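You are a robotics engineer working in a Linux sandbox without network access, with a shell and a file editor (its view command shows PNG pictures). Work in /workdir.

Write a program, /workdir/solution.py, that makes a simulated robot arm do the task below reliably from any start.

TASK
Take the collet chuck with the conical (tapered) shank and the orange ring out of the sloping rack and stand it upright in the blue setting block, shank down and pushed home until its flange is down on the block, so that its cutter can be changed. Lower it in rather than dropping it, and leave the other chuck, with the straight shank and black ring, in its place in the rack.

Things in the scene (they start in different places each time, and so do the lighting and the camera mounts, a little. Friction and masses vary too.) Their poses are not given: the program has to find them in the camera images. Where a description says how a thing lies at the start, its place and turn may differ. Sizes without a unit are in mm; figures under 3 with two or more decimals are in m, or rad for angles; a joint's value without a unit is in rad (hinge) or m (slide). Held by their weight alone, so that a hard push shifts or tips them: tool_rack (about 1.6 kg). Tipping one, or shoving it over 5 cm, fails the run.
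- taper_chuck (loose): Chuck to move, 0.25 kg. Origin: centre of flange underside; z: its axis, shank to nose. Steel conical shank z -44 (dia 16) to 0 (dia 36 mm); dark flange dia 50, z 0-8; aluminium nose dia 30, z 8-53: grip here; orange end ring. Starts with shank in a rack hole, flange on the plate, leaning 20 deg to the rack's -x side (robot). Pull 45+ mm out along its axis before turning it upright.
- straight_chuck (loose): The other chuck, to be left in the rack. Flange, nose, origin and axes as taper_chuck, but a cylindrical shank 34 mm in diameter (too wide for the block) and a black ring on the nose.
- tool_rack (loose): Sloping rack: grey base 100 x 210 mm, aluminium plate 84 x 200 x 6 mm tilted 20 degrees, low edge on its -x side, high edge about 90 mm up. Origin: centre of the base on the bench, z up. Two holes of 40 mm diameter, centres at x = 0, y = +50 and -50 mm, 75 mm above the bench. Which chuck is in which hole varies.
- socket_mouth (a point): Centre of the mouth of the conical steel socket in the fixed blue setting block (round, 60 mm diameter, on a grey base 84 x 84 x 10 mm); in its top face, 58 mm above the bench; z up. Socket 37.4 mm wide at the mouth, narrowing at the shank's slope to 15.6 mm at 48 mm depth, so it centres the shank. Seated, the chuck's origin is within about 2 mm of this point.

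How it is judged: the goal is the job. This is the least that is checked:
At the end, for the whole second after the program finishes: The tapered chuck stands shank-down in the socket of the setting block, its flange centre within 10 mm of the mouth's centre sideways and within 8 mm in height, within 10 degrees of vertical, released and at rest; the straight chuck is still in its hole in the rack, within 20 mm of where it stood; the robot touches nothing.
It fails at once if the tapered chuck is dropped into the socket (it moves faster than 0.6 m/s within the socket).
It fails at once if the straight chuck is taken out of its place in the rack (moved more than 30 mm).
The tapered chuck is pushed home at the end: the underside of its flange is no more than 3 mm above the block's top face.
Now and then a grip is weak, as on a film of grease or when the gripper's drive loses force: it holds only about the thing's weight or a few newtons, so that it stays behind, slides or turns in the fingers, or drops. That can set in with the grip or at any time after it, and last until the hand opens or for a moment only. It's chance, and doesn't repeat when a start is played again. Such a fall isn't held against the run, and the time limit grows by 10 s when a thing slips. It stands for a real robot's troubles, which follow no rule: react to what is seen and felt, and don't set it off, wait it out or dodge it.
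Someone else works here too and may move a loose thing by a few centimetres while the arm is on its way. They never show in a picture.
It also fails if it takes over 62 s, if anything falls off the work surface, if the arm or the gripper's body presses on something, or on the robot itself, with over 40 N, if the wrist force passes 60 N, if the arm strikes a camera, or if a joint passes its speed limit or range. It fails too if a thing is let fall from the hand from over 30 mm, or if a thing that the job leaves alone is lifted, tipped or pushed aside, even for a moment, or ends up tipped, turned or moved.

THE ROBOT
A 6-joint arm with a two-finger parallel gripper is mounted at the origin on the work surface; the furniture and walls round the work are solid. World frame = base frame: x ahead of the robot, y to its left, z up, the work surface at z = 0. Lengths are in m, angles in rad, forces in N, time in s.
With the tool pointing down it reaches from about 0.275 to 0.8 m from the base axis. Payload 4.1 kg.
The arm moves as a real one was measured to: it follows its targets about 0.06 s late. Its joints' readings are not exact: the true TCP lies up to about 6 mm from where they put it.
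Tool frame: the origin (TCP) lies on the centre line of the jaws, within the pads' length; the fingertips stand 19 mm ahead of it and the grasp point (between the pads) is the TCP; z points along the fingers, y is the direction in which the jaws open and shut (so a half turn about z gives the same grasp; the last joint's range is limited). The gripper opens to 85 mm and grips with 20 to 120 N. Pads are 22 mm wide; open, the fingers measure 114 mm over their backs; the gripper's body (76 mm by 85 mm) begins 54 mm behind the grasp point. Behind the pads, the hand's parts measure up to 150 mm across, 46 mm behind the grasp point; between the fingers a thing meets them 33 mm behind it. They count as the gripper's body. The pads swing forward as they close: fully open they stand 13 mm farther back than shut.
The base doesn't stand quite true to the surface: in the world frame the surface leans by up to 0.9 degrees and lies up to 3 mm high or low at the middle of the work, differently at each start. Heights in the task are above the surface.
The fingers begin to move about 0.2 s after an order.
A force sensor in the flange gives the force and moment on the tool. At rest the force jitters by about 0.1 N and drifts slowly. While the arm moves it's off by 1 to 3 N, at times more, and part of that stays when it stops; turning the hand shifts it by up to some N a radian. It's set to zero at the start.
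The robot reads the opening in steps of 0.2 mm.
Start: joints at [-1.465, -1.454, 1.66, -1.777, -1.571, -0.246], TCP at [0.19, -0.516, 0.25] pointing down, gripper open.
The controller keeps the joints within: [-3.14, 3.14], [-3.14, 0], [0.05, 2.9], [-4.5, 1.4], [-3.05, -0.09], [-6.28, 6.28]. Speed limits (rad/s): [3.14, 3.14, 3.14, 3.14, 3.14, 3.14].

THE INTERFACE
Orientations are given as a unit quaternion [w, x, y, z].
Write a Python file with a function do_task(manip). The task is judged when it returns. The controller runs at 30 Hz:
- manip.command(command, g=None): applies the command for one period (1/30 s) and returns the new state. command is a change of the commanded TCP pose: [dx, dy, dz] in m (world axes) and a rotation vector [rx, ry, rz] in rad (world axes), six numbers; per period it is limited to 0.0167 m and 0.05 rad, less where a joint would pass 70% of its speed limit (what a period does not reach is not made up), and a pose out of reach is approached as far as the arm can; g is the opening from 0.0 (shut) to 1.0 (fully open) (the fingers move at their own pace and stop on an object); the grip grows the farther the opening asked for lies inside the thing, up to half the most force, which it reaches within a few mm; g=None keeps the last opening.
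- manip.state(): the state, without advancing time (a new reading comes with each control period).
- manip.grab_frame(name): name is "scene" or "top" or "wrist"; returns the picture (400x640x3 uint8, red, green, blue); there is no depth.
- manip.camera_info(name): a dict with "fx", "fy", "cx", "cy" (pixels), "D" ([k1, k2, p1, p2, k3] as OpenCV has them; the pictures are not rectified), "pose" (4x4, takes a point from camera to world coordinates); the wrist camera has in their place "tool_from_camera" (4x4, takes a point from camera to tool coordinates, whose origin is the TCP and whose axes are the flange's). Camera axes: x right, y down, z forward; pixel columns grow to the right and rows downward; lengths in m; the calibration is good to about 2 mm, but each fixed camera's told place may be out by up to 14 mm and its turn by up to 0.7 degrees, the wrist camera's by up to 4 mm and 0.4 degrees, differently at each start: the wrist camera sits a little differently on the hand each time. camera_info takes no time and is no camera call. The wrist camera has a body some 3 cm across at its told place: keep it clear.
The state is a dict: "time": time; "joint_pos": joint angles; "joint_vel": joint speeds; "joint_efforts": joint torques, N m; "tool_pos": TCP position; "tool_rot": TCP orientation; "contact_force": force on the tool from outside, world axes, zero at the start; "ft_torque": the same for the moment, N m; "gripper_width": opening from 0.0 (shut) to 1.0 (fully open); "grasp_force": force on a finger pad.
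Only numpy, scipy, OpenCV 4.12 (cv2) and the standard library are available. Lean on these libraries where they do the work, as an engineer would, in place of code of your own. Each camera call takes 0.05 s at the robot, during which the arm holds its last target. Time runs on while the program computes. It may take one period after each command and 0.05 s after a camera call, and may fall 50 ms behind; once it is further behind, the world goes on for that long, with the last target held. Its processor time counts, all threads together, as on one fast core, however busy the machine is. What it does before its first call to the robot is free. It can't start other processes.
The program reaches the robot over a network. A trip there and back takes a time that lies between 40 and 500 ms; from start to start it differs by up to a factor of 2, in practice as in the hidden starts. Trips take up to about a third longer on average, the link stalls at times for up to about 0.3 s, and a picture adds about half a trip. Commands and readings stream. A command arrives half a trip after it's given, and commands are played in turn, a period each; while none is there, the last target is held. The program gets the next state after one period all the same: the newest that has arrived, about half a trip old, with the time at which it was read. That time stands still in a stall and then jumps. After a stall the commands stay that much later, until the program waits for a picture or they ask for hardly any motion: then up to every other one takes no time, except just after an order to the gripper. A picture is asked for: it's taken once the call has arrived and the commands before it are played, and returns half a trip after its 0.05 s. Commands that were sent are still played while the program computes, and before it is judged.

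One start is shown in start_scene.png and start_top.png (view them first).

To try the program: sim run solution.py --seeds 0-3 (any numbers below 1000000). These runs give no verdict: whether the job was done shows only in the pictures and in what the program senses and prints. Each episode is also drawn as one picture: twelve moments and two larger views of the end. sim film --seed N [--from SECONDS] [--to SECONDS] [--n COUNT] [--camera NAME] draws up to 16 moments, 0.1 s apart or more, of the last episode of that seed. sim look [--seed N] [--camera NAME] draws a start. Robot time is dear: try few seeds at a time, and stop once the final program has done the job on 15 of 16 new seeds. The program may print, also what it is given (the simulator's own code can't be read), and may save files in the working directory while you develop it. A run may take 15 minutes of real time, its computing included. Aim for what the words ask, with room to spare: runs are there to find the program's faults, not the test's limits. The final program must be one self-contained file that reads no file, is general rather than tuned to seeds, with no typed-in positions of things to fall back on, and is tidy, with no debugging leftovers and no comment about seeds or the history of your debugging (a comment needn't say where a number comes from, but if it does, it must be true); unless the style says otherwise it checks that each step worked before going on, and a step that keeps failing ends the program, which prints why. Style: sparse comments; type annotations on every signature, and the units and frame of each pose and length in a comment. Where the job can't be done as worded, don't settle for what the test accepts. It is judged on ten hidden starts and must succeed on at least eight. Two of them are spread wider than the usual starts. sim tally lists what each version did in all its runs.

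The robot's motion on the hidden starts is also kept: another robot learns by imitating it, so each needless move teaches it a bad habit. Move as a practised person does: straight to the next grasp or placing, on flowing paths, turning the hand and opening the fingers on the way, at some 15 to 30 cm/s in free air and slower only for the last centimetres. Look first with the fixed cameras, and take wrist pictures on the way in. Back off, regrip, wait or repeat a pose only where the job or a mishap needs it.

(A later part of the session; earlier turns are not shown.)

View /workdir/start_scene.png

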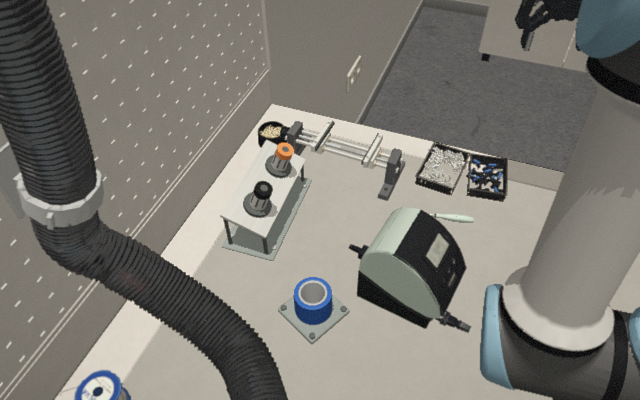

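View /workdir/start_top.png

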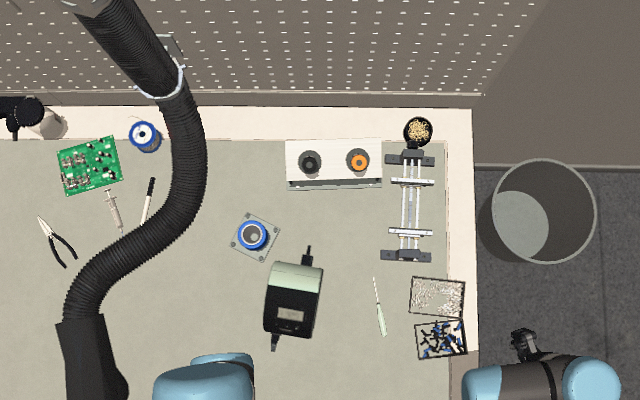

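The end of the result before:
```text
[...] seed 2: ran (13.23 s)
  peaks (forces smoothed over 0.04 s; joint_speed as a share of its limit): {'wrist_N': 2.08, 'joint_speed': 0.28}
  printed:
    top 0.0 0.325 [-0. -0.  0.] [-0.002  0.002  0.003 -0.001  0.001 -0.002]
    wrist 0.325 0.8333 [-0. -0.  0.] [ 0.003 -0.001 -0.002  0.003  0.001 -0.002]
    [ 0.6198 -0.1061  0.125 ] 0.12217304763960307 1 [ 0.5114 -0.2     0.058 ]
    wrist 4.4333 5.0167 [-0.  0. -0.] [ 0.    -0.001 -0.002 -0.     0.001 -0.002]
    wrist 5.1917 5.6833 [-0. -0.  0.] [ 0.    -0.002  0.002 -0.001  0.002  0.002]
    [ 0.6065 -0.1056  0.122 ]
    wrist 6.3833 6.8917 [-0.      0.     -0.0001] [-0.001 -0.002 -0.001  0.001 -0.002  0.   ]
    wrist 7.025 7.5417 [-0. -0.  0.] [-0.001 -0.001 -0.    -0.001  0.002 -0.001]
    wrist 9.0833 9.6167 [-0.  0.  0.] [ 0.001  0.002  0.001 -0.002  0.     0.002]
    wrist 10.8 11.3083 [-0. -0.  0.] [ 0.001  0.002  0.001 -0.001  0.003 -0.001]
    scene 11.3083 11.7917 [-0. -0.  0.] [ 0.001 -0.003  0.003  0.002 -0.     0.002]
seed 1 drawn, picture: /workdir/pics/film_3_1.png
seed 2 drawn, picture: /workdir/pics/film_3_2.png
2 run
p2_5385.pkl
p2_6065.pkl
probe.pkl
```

```bash
cd /workdir; python3 -c "
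import cv2,numpy as np,pickle
for k,f in enumerate(['5385','6065']):
    log,p=pickle.load(open(f'd/p2_{f}.pkl','rb'))
    I=[p[i][1][...,::-1] for i in (3,5,6,7)]
    cv2.imwrite(f'm{k+1}.png',cv2.resize(np.vstack([np.hstack(I[:2]),np.hstack(I[2:])]),None,fx=1.5,fy=1.5,interpolation=cv2.INTER_CUBIC))
    print(p[1][2])
    print([np.abs(cv2.GaussianBlur(p[a][1].astype('f4')-p[a+1][1],(0,0),1)).max() for a in (2,4)])
np.set_printoptions(precision=4,suppress=True,linewidth=150)
for c,q,s in log[::6]: print(round(s['time'],3),c,s['tool_pos'],s['contact_force'].round(2),round(s['gripper_width'],3))
"
```

View /workdir/m1.png

View /workdir/m2.png

```text
{'fx': 318.43309949564684, 'fy': 318.43309949564684, 'cx': 323.4300074336873, 'cy': 198.72562168808358, 'D': array([-0.03567265,  0.        ,  0.        ,  0.        ,  0.        ]), 'tool_from_camera': array([[-1.41014111e-04, -9.56156017e-01, -2.92857732e-01,
         7.48691342e-02],
       [ 9.99999973e-01, -8.14906790e-05, -2.15450363e-04,
         2.05709607e-02],
       [ 1.82138986e-04, -2.92857754e-01,  9.56156003e-01,
        -1.23609162e-01],
       [ 0.00000000e+00,  0.00000000e+00,  0.00000000e+00,
         1.00000000e+00]])}
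[np.float32(24.390368), np.float32(85.95391)]
{'fx': 318.43309949564684, 'fy': 318.43309949564684, 'cx': 323.4300074336873, 'cy': 198.72562168808358, 'D': array([-0.03567265,  0.        ,  0.        ,  0.        ,  0.        ]), 'tool_from_camera': array([[-1.41014111e-04, -9.56156017e-01, -2.92857732e-01,
         7.48688030e-02],
       [ 9.99999973e-01, -8.14906790e-05, -2.15450363e-04,
         2.05726392e-02],
       [ 1.82138986e-04, -2.92857754e-01,  9.56156003e-01,
        -1.23610179e-01],
       [ 0.00000000e+00,  0.00000000e+00,  0.00000000e+00,
         1.00000000e+00]])}
[np.float32(35.542706), np.float32(72.980484)]
0.867 [ 0.1896 -0.5162  0.2503] [ 0.1895 -0.5163  0.2503] [ 0.02 -0.14  0.02] 1.0
1.067 [ 0.1935 -0.5122  0.2502] [ 0.1895 -0.5163  0.2503] [ 0.09 -0.05  0.1 ] 1.0
1.267 [ 0.203  -0.5022  0.2499] [ 0.19   -0.5158  0.2503] [-0.41 -0.2   0.05] 1.0
1.475 [ 0.218  -0.4867  0.2494] [ 0.1954 -0.5101  0.2501] [-0.11 -0.56 -0.97] 1.0
1.625 [ 0.2379 -0.4659  0.2487] [ 0.2017 -0.5037  0.2499] [-0.88 -1.4  -0.68] 1.0
1.883 [ 0.2622 -0.4407  0.248 ] [ 0.2199 -0.4846  0.2493] [1.5  1.34 0.87] 1.0
2.083 [ 0.2902 -0.4116  0.2471] [ 0.2382 -0.4657  0.2487] [ 0.07 -0.13 -0.13] 1.0
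2.258 [ 0.3209 -0.3796  0.2461] [ 0.2593 -0.4437  0.2481] [-0.27 -0.16  0.19] 1.0
2.467 [ 0.3536 -0.3457  0.245 ] [ 0.2881 -0.4138  0.2471] [-0.35 -0.24 -0.36] 1.0
2.675 [ 0.3871 -0.3108  0.2439] [ 0.32   -0.3806  0.2461] [-0.91  0.64 -0.47] 1.0
2.825 [ 0.4206 -0.276   0.2429] [ 0.3444 -0.3553  0.2454] [-1.67  0.37 -1.03] 1.0
3.058 [ 0.453  -0.2423  0.2418] [ 0.3833 -0.3148  0.2441] [-0.81  0.24  0.58] 1.0
3.275 [ 0.4833 -0.2107  0.2408] [ 0.4196 -0.277   0.2429] [-0.22  1.01 -0.82] 1.0
3.483 [ 0.5107 -0.1823  0.24  ] [ 0.4534 -0.2419  0.2418] [-0.71  1.44  0.42] 1.0
3.683 [ 0.5343 -0.1577  0.2392] [ 0.4837 -0.2104  0.2409] [-0.83 -0.18  1.15] 1.0
3.883 [ 0.5535 -0.1378  0.2386] [ 0.511  -0.1819  0.24  ] [-0.84  2.21  1.04] 1.0
4.092 [ 0.5675 -0.1231  0.2381] [ 0.5354 -0.1565  0.2392] [0.14 0.98 0.02] 1.0
4.242 [ 0.5762 -0.1142  0.2379] [ 0.5501 -0.1413  0.2387] [-0.52  1.37  0.26] 1.0
4.433 [ 0.5791 -0.1111  0.2378] [ 0.5646 -0.1261  0.2382] [-0.89  1.76  0.27] 1.0
5.717 [ 0.5792 -0.1111  0.2373] [ 0.5791 -0.1111  0.2378] [-0.66  1.57  0.36] 1.0
5.9 [ 0.583  -0.1101  0.217 ] [ 0.5791 -0.1111  0.2378] [-0.63  1.74  0.38] 1.0
6.033 [ 0.5897 -0.1083  0.1812] [ 0.5792 -0.1112  0.2376] [-0.97  1.87  1.23] 1.0
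6.317 [ 0.5943 -0.1071  0.1567] [ 0.585  -0.1097  0.2068] [-0.86  1.9   1.  ] 1.0
6.992 [ 0.5946 -0.107   0.1549] [ 0.5946 -0.107   0.1549] [-0.57  1.75  0.69] 1.0
7.708 [ 0.5917 -0.1074  0.163 ] [ 0.5946 -0.1071  0.1549] [-0.67  1.93  0.46] 1.0
7.892 [ 0.5828 -0.1085  0.1877] [ 0.5946 -0.107   0.1549] [-0.43  1.66  0.34] 1.0
8.092 [ 0.5745 -0.1095  0.2107] [ 0.5917 -0.1073  0.1623] [-0.69  2.01  0.62] 1.0
8.283 [ 0.5712 -0.1118  0.216 ] [ 0.5835 -0.1084  0.1857] [-1.    1.71  0.18] 1.0
8.442 [ 0.5531 -0.1384  0.2166] [ 0.5764 -0.1093  0.2056] [0.01 0.96 0.43] 1.0
8.692 [ 0.5267 -0.1774  0.2175] [ 0.5711 -0.1117  0.2161] [-0.22  2.37 -0.33] 1.0
8.908 [ 0.5117 -0.1994  0.218 ] [ 0.5519 -0.1402  0.2166] [-2.   -1.29  0.76] 1.0
9.083 [ 0.5114 -0.2     0.218 ] [ 0.5317 -0.1701  0.2174] [ 0.09  0.93 -0.22] 1.0
9.825 [ 0.5114 -0.2     0.2086] [ 0.5113 -0.2     0.218 ] [-0.19  1.85  0.31] 1.0
10.008 [ 0.5114 -0.2     0.1874] [ 0.5114 -0.2     0.2171] [-0.46  1.92  1.21] 1.0
10.142 [ 0.5114 -0.2     0.1705] [ 0.5114 -0.2     0.2097] [-0.17  1.68  0.47] 0.947
10.392 [ 0.5114 -0.2     0.168 ] [ 0.5113 -0.2     0.1836] [-0.68  1.81  0.25] 0.531
10.608 [ 0.5114 -0.2     0.168 ] [ 0.5113 -0.1999  0.1688] [ 0.01  1.32 -0.57] 0.361
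10.8 [ 0.5114 -0.2     0.168 ] [ 0.5113 -0.1999  0.168 ] [-0.03  1.77  0.44] 0.361
```

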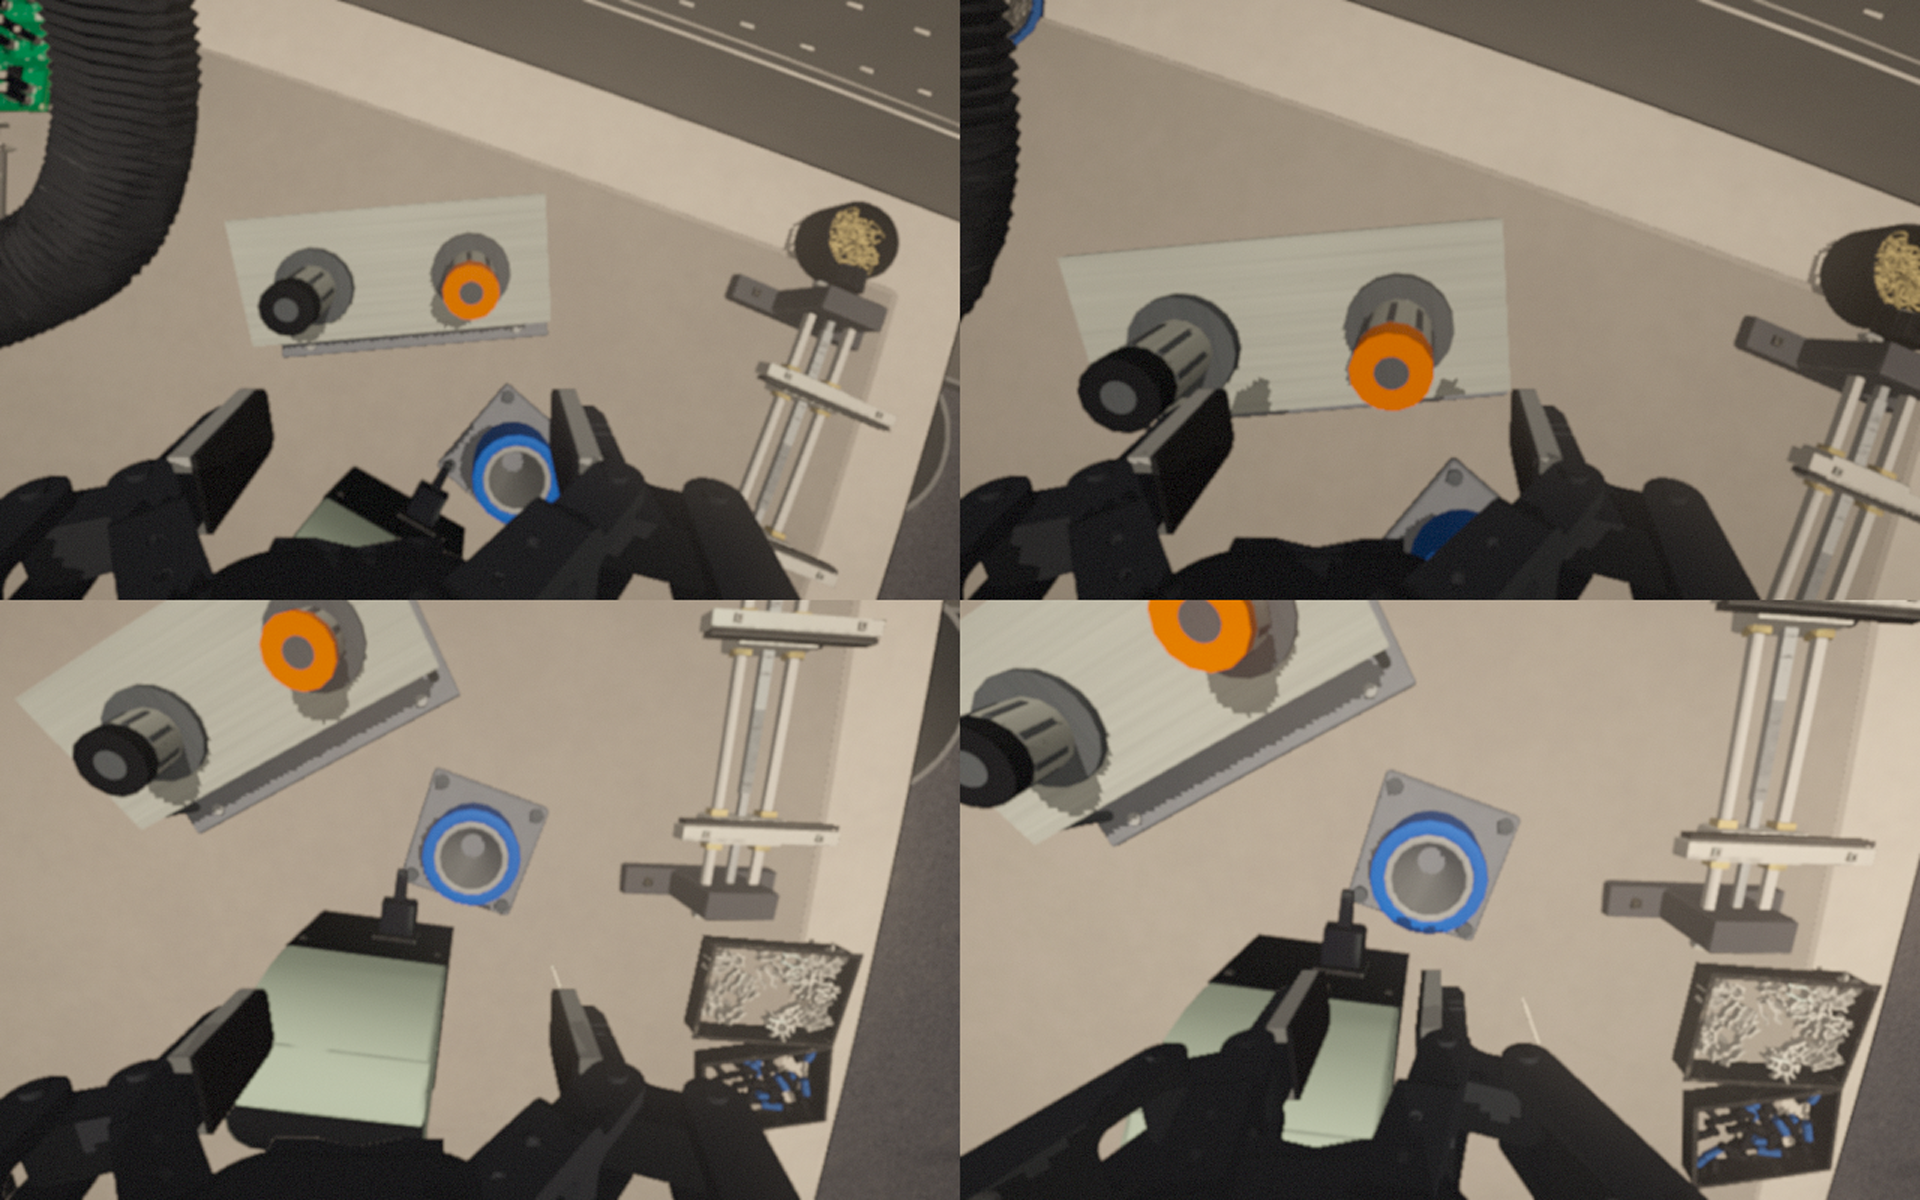

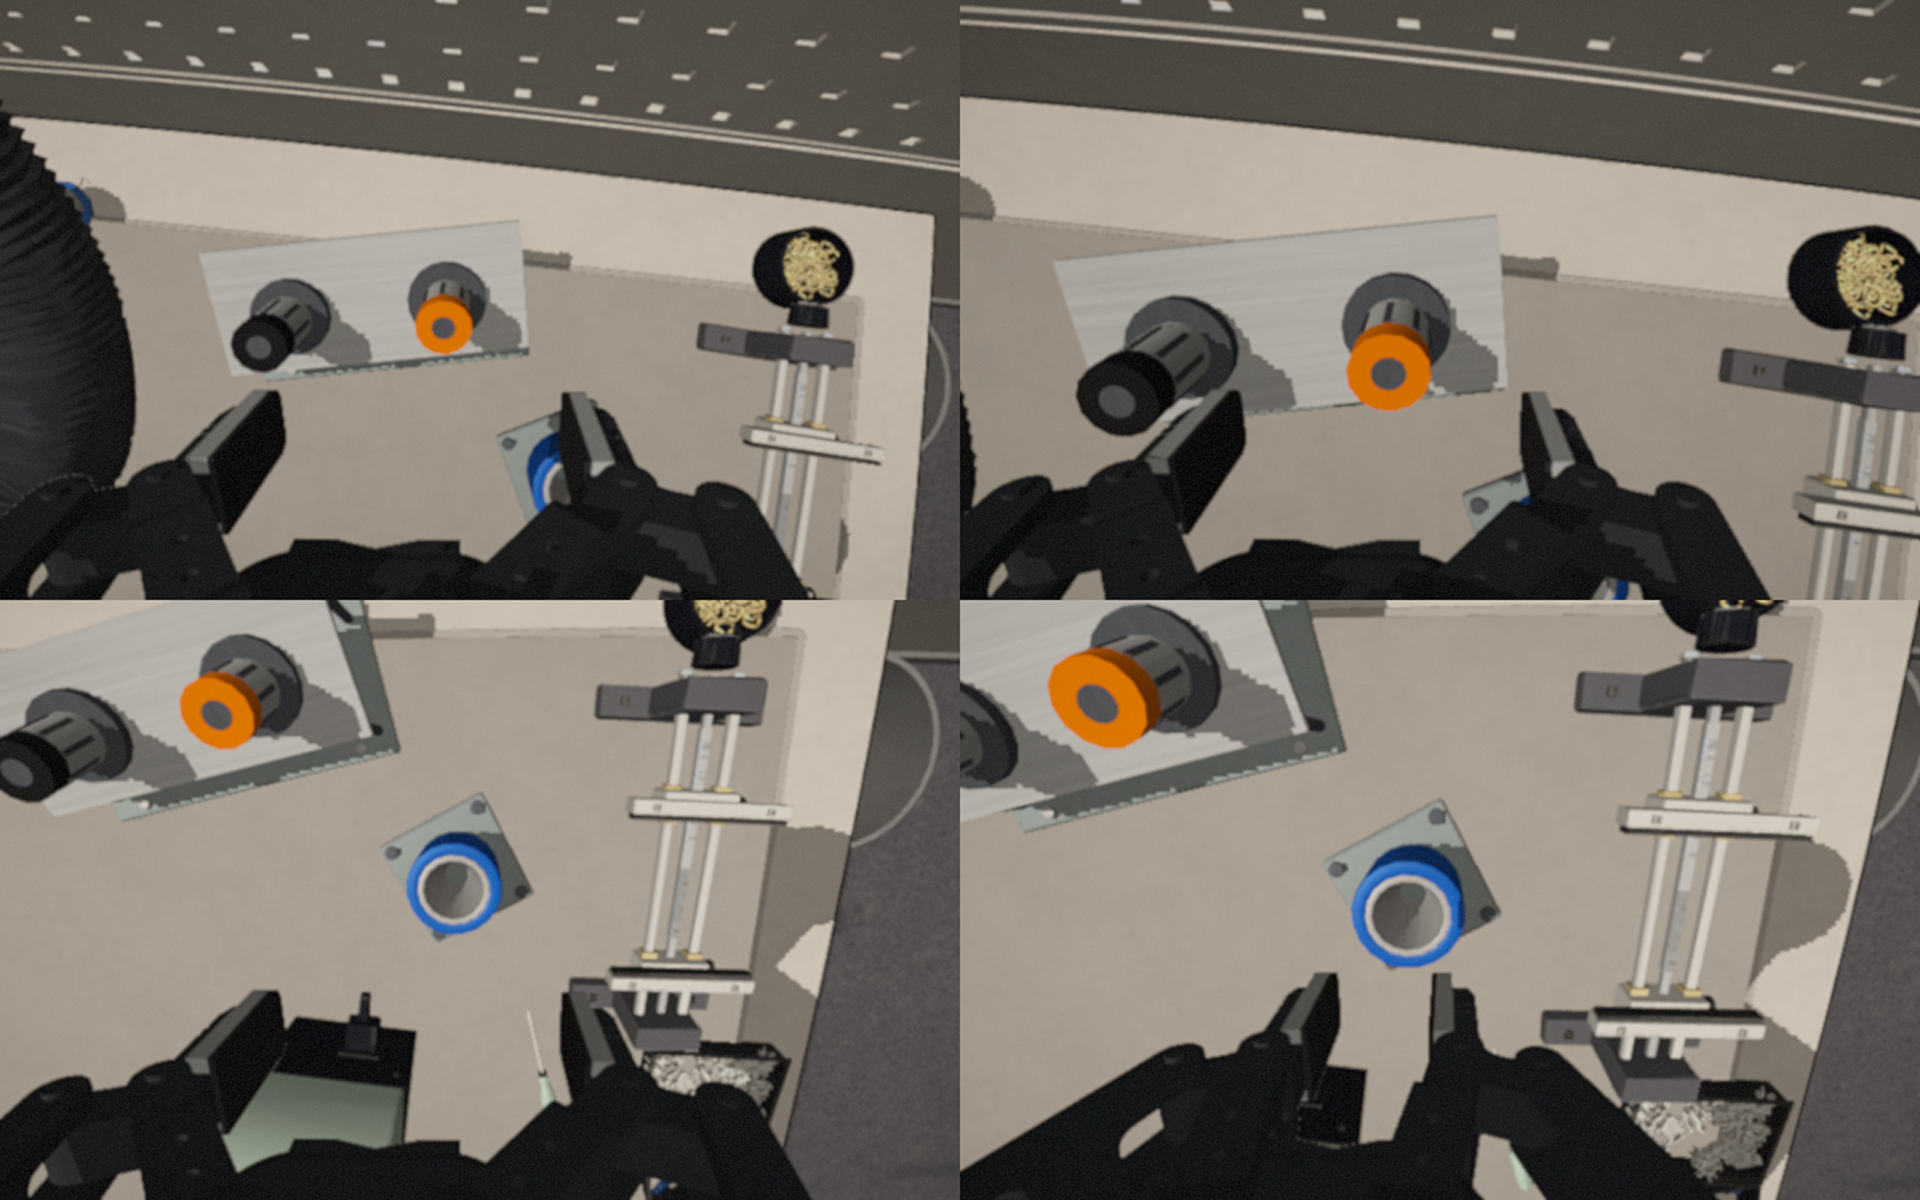

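```bash
cd /workdir; cat > vis.py <<'E'
from __future__ import annotations
from dataclasses import dataclass
from typing import Callable
import cv2, numpy as np
from scipy.optimize import least_squares
from scipy.spatial.transform import Rotation
Array=np.ndarray
class View:
    def __init__(self,image,info,pose):
        self.image=image; self.rot=pose[:3,:3].copy(); self.eye=pose[:3,3].copy()
        self.matrix=np.array([[info['fx'],0,info['cx']],[0,info['fy'],info['cy']],[0,0,1.]]); self.dist=np.asarray(info['D'],float)
        r,g,b=cv2.split(cv2.GaussianBlur(image.astype('f4'),(0,0),.6))
        self.layers={'orange':r-b,'blue':b-r,'grey':r-b,'dark':-(r+g+b)/3,'light':(r+g+b)/3}
    def project(self,p):
        q=(p-self.eye)@self.rot
        xy=q[:,:2]/q[:,2:]; r2=(xy**2).sum(1,keepdims=True)
        return xy*(1+self.dist[0]*r2)*self.matrix[0,0]+self.matrix[:2,2]
    def ray(self,uv):
        return self.rot@np.append(cv2.undistortPoints(np.array([[uv]],float),self.matrix,self.dist)[0,0],1)
    def at_height(self,uv,z):
        d=self.ray(uv); return self.eye+d*(z-self.eye[2])/d[2]
def lathe(*c,n=48):
    a=np.linspace(0,2*np.pi,n,endpoint=False)
    return np.vstack([np.c_[r*np.cos(a),r*np.sin(a),np.full(n,z)] for r,z in c])
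def outline(view,pts):
    uv=view.project(pts); i=cv2.convexHull(uv.astype('f4'),returnPoints=False)[:,0]; j=np.roll(i,-1)
    d=uv[j]-uv[i]; n=np.c_[d[:,1],-d[:,0]]/np.linalg.norm(d,axis=1,keepdims=True)
    return i,n,uv
def edges(view,layer,uv,n,reach):
    s=np.arange(-reach-1,reach+1.01,.5)
    g=(uv[:,None]+n[:,None]*s[:,None]).astype('f4')
    p=cv2.remap(view.layers[layer],g,None,cv2.INTER_CUBIC,borderMode=cv2.BORDER_REPLICATE)
    d=p[:,:-2]-p[:,2:]; k=d[:,1:-1].argmax(1)+1; r=np.arange(len(k))
    a,b,c=d[r,k-1],d[r,k],d[r,k+1]
    return s[k+1]+.25*(a-c)/np.minimum(a-2*b+c,-1e-6),b,(b>=a)&(b>=c)
E
cat > cal.py <<'E'
from vis import *
import pickle
np.set_printoptions(precision=2,suppress=True,linewidth=150)
def frame(o,tilt): return Rotation.from_rotvec([*tilt,0]),o
for f,ring,blk,yaw in (('5385',[.5386,-.1069,.122],[.4216,-.1631,.058],.44),('6065',[.6065,-.1056,.122],[.5114,-.2,.058],.2)):
    log,p=pickle.load(open(f'd/p2_{f}.pkl','rb'))
    V=[View(*p[i][1:4]) for i in (3,5,6,7)]; eye0=[v.eye.copy() for v in V]; rot0=[v.rot.copy() for v in V]
    Rt=[v.rot@p[3][2]['tool_from_camera'][:3,:3].T for v in V]
    h=cv2.inRange(cv2.cvtColor(V[3].image,cv2.COLOR_RGB2HSV),(100,110,60),(125,255,255));n,l,st,c=cv2.connectedComponentsWithStats(h);k=1+st[1:,4].argmax()
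    blk=V[3].at_height(st[k,:2]+st[k,2:4]/2+[0,3],.058)
    t=np.radians(20)*np.array([np.sin(yaw),-np.cos(yaw)])
    o=ring-Rotation.from_rotvec([*t,0]).apply([0,0,.05])
    # origin,tilt,block,cam t,cam r,dims: ring r, ztop, zbot, disc r, rim r, flange z
    x0=np.r_[o,t,blk,0,0,0,0,0,0,.0155,.053,.041,.006,.0225]
    sig=np.r_[[1]*8,[.003]*3,[.004]*3,[.01]*5]
    def parts(x):
        rr,zt,zb,rd,rim=x[14:]
        for v,e,r,R in zip(V,eye0,rot0,Rt): v.eye=e+R@x[8:11]; v.rot=r@Rotation.from_rotvec(x[11:14]).as_matrix()
        R=Rotation.from_rotvec([*x[3:5],0]);C=lambda q:R.apply(q)+x[:3]
        P=[('orange',C(lathe((rr,zt),(rr,zb))),(0,1,2)),('blue',C(lathe((rd,zt))),(0,1,2)),('dark',C(lathe((.025,0),(.025,.008))),(0,1,2)),
           ('grey',lathe((rim,0))+x[5:8],(2,3)),('blue',lathe((.03,0),(.03,-.048))+x[5:8],(2,3)),('dark',lathe((.0187,0))+x[5:8],(2,3))]
        return P
    x=x0.copy()
    for reach in (8,6,4,3,2,2,2):
        obs=[]
        for k,(layer,pts,vs) in enumerate(parts(x)):
            for vi in vs:
                v=V[vi];i,n,uv=outline(v,pts); n=n+np.roll(n,1,0);n/=np.linalg.norm(n,axis=1,keepdims=True)
                off,s,ok=edges(v,layer,uv[i],n,reach if k<5 else 2); ok&=s>6
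                if k==2:
                    hull=cv2.convexHull(v.project(Rotation.from_rotvec([*x[3:5],0]).apply(lathe((.018,.008),(.018,.053)))+x[:3]).astype('f4'))
                    ok&=np.array([cv2.pointPolygonTest(hull,tuple(u),False)<0 for u in uv[i]])
                obs.append((k,vi,i[ok],n[ok],(uv[i]+n*off[:,None])[ok]))
        def res(x,sep=False):
            P=parts(x); r=[((V[vi].project(P[k][1][i])-t)*n).sum(1) for k,vi,i,n,t in obs]
            return r if sep else np.r_[np.concatenate(r),(x-x0)/sig*.5]
        x=least_squares(res,x,loss='soft_l1',f_scale=.3,x_scale=1e-3).x
    print(x*1e3, 'tilt',np.degrees(np.linalg.norm(x[3:5])))
    for (k,vi,*_),r in zip(obs,res(x,True)): print(k,vi,len(r),r.mean().round(2),r.std().round(2),end=' | ')
    print()
    # pads
    T=p[3][2]['tool_from_camera'].copy();T[:3,3]+=x[8:11];T[:3,:3]=T[:3,:3]@Rotation.from_rotvec(x[11:14]).as_matrix()
    v=View(np.maximum(V[1].image,V[0].image),p[3][2],T)
    im=cv2.resize(v.image[...,::-1],None,fx=5,fy=5,interpolation=cv2.INTER_CUBIC);im=(255*(im/255.)**.6).astype(np.uint8)
    for sy in(-1,1):
      for X in(-.011,.011):
        for z in(.006,-.0315): cv2.circle(im,tuple(int(a) for a in v.project(np.array([[X,sy*.0425,z]]))[0]*5+2),3,(0,0,255),-1)
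    cv2.imwrite(f'm_{f}.png',im[1150:1900,500:2200])
cv2.imwrite('m1.png',np.vstack([cv2.imread(f'm_{f}.png') for f in('5385','6065')]))
E
python3 cal.py
```

View /workdir/m1.png

```text
[ 555.52 -101.13   69.21  145.1  -292.74  435.57 -177.05   52.51    0.53    1.99    2.05    2.89   -0.15   17.85   14.93   55.34   42.33    6.49
   22.98] tilt 18.72040374235145
0 0 49 0.15 0.61 | 0 1 50 -0.06 0.38 | 0 2 50 0.19 0.79 | 1 0 48 0.06 0.16 | 1 1 48 0.03 0.14 | 1 2 48 -0.09 0.17 | 2 0 35 -0.03 0.26 | 2 1 34 0.2 0.25 | 2 2 22 -0.1 0.75 | 3 2 48 0.03 0.14 | 3 3 48 -0.02 0.16 | 4 2 48 0.47 0.53 | 4 3 50 0.45 0.51 | 5 2 48 -0.28 0.13 | 5 3 48 -0.48 0.16 | 
[ 623.19  -99.51   62.37   79.02 -337.94  501.06 -198.55   43.99   -1.42    0.71    5.88   -1.7    -7.62   30.86   14.99   55.29   41.67    6.46
   23.35] tilt 19.885089520327476
0 0 49 0.12 0.4 | 0 1 49 -0.19 0.34 | 0 2 50 0.06 0.38 | 1 0 48 0.11 0.12 | 1 1 48 -0.06 0.12 | 1 2 48 -0.03 0.14 | 2 0 31 0.23 0.37 | 2 1 34 -0.04 0.35 | 2 2 34 0.03 0.45 | 3 2 48 0.02 0.14 | 3 3 48 -0.03 0.18 | 4 2 49 0.45 0.47 | 4 3 50 0.23 0.39 | 5 2 48 -0.28 0.17 | 5 3 48 -0.5 0.21 |
```

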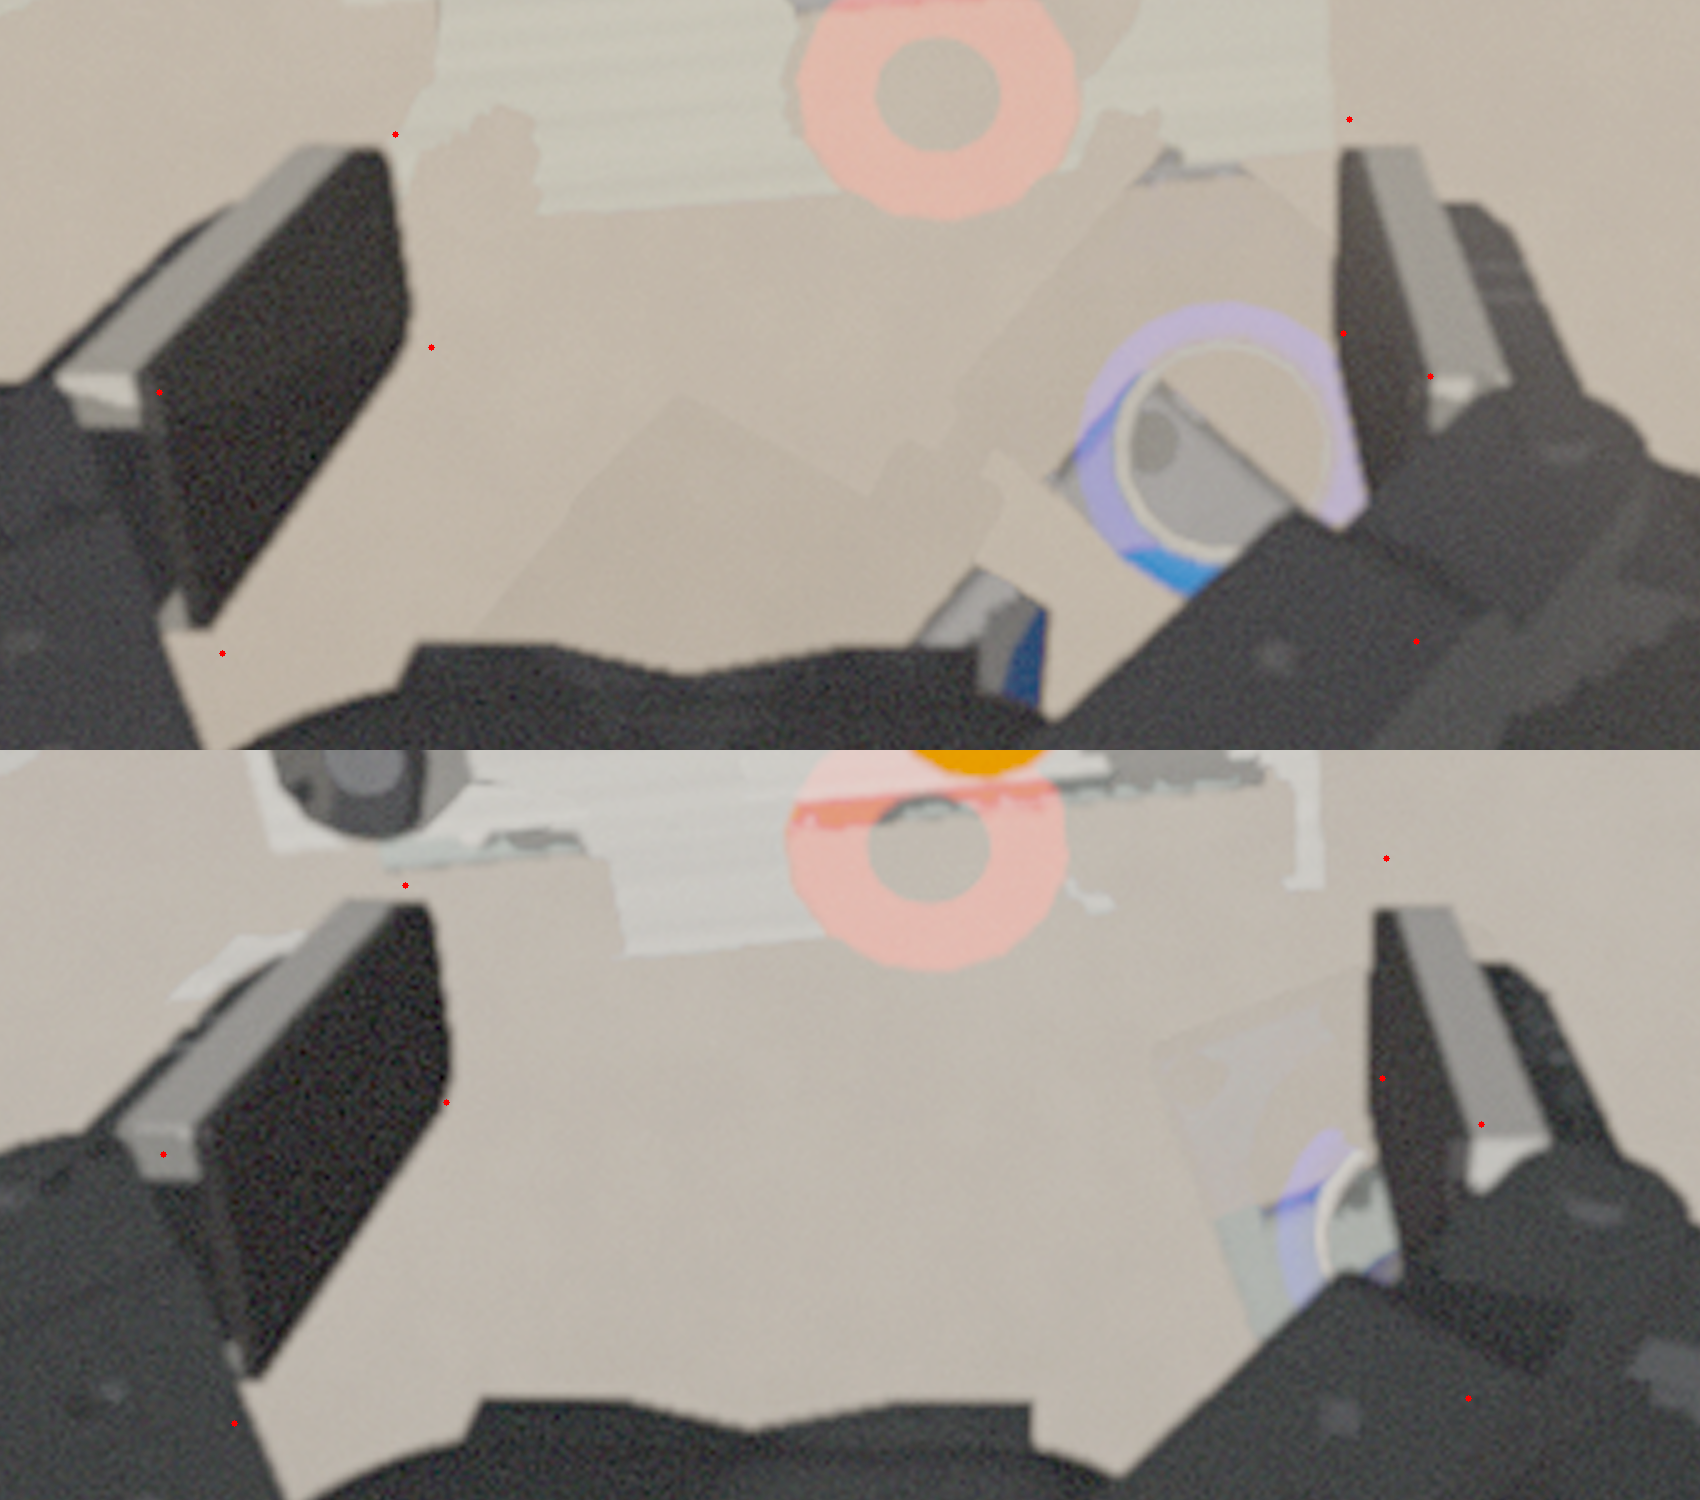

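```bash
cd /workdir; cat > cal2.py <<'E'
from vis import *
import pickle
np.set_printoptions(precision=2,suppress=True,linewidth=150)
def fit(v,parts,x0,sig,hide=None):
    x=x0.copy()
    for reach in (8,6,4,3,2,2,2):
        obs=[]
        for k,(layer,pts) in enumerate(parts(x)):
            i,n,uv=outline(v,pts); n=n+np.roll(n,1,0);n/=np.linalg.norm(n,axis=1,keepdims=True)
            off,s,ok=edges(v,layer,uv[i],n,reach if layer!='dark' or hide else 2); ok&=s>6
            if layer=='dark' and hide:
                hull=cv2.convexHull(v.project(hide(x)).astype('f4'))
                ok&=np.array([cv2.pointPolygonTest(hull,tuple(u),False)<0 for u in uv[i]])
            obs.append((k,i[ok],n[ok],(uv[i]+n*off[:,None])[ok]))
        def res(x,sep=False):
            P=parts(x); r=[((v.project(P[k][1][i])-t)*n).sum(1) for k,i,n,t in obs]
            return r if sep else np.r_[np.concatenate(r),(x-x0)/sig*.5]
        x=least_squares(res,x,loss='soft_l1',f_scale=.3,x_scale=1e-3).x
    print(x*1e3,[(r.mean().round(2).item(),r.std().round(2).item()) for r in res(x,True)])
    im=cv2.resize(v.image[...,::-1],None,fx=5,fy=5,interpolation=cv2.INTER_CUBIC)
    for k,i,n,t in obs:
        for u in v.project(parts(x)[k][1][i]): cv2.circle(im,tuple(int(a) for a in u*5+2.5),1,(0,255,0),-1)
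    c=v.project(x[None,:3])[0]*5
    out.append(cv2.getRectSubPix(im,(480,520),(int(c[0]),int(c[1])+40)))
    return x
out=[]
for f,o,t,blk in (('5385',[.5555,-.101,.069],[.145,-.31],[.4356,-.177,.053]),('6065',[.623,-.0995,.064],[.079,-.338],[.501,-.1985,.046])):
    log,p=pickle.load(open(f'd/p2_{f}.pkl','rb'))
    C=lambda x,q:Rotation.from_rotvec([*x[3:5],0]).apply(q)+x[:3]
    for i in (2,3,4,5,6):
        v=View(*p[i][1:4])
        fit(v,lambda x:[('orange',C(x,lathe((x[5],x[6]),(x[5],x[7])))),('blue',C(x,lathe((x[8],x[6])))),('dark',C(x,lathe((.025,0),(.025,.008))))],np.r_[o,t,.015,.055,.042,.0065],np.r_[[1]*5,[.002]*4],lambda x:C(x,lathe((.018,.008),(.018,.053))))
        if i in (2,4): out.pop()
    for i in (6,7):
        v=View(*p[i][1:4])
        fit(v,lambda x:[('grey',lathe((x[3],0))+x[:3]),('blue',lathe((.03,0),(.03,-.048))+x[:3])],np.r_[blk,.023],np.ones(4))
cv2.imwrite('m1.png',np.vstack([np.hstack(out[:5]),np.hstack(out[5:])]))
E
python3 cal2.py
```

View /workdir/m1.png

```text
[ 553.12  -99.42   70.12  152.92 -299.76   15.08   53.53   42.52    6.52] [(0.03, 0.5), (0.0, 0.17), (-0.03, 0.26)]
[ 553.03  -99.68   69.73  164.33 -329.74   15.53   48.33   42.45    6.72] [(-0.05, 0.53), (-0.01, 0.18), (-0.03, 0.28)]
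[ 553.57 -100.38   68.88  150.48 -304.86   15.21   53.9    40.73    6.59] [(0.01, 0.36), (-0.0, 0.12), (-0.02, 0.27)]
[ 552.86 -100.2    69.63  151.3  -309.19   15.28   53.55   40.35    6.62] [(-0.0, 0.27), (0.0, 0.12), (-0.02, 0.26)]
[ 553.55  -96.62   70.17  107.88 -321.88   15.89   45.73   41.69    6.9 ] [(-0.03, 0.53), (-0.01, 0.22), (-0.23, 0.75)]
[ 433.08 -174.53   50.53   23.27] [(0.0, 0.17), (0.08, 0.62)]
[ 433.32 -174.82   51.63   23.32] [(-0.0, 0.17), (0.02, 0.59)]
[ 622.98 -100.78   64.71   79.17 -356.47   15.23   53.62   40.8     6.52] [(0.02, 0.5), (0.0, 0.11), (-0.07, 0.38)]
[ 622.76 -100.93   64.63   80.9  -354.31   15.25   53.81   41.29    6.52] [(0.04, 0.5), (-0.01, 0.14), (-0.06, 0.32)]
[ 622.86 -100.97   66.75   80.   -355.04   15.39   53.73   40.91    6.59] [(-0.01, 0.31), (-0.0, 0.08), (-0.04, 0.35)]
[ 622.46 -100.99   68.09   79.75 -362.74   15.44   53.06   40.29    6.63] [(-0.02, 0.29), (-0.01, 0.16), (-0.05, 0.37)]
[ 621.46  -96.95   67.63   71.01 -349.79   15.16   53.65   40.26    6.58] [(-0.01, 0.33), (-0.01, 0.15), (-0.08, 0.48)]
[ 501.18 -199.64   45.72   23.65] [(0.0, 0.16), (-0.03, 0.41)]
[ 501.6  -199.91   48.11   23.52] [(-0.01, 0.14), (-0.04, 0.38)]
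```

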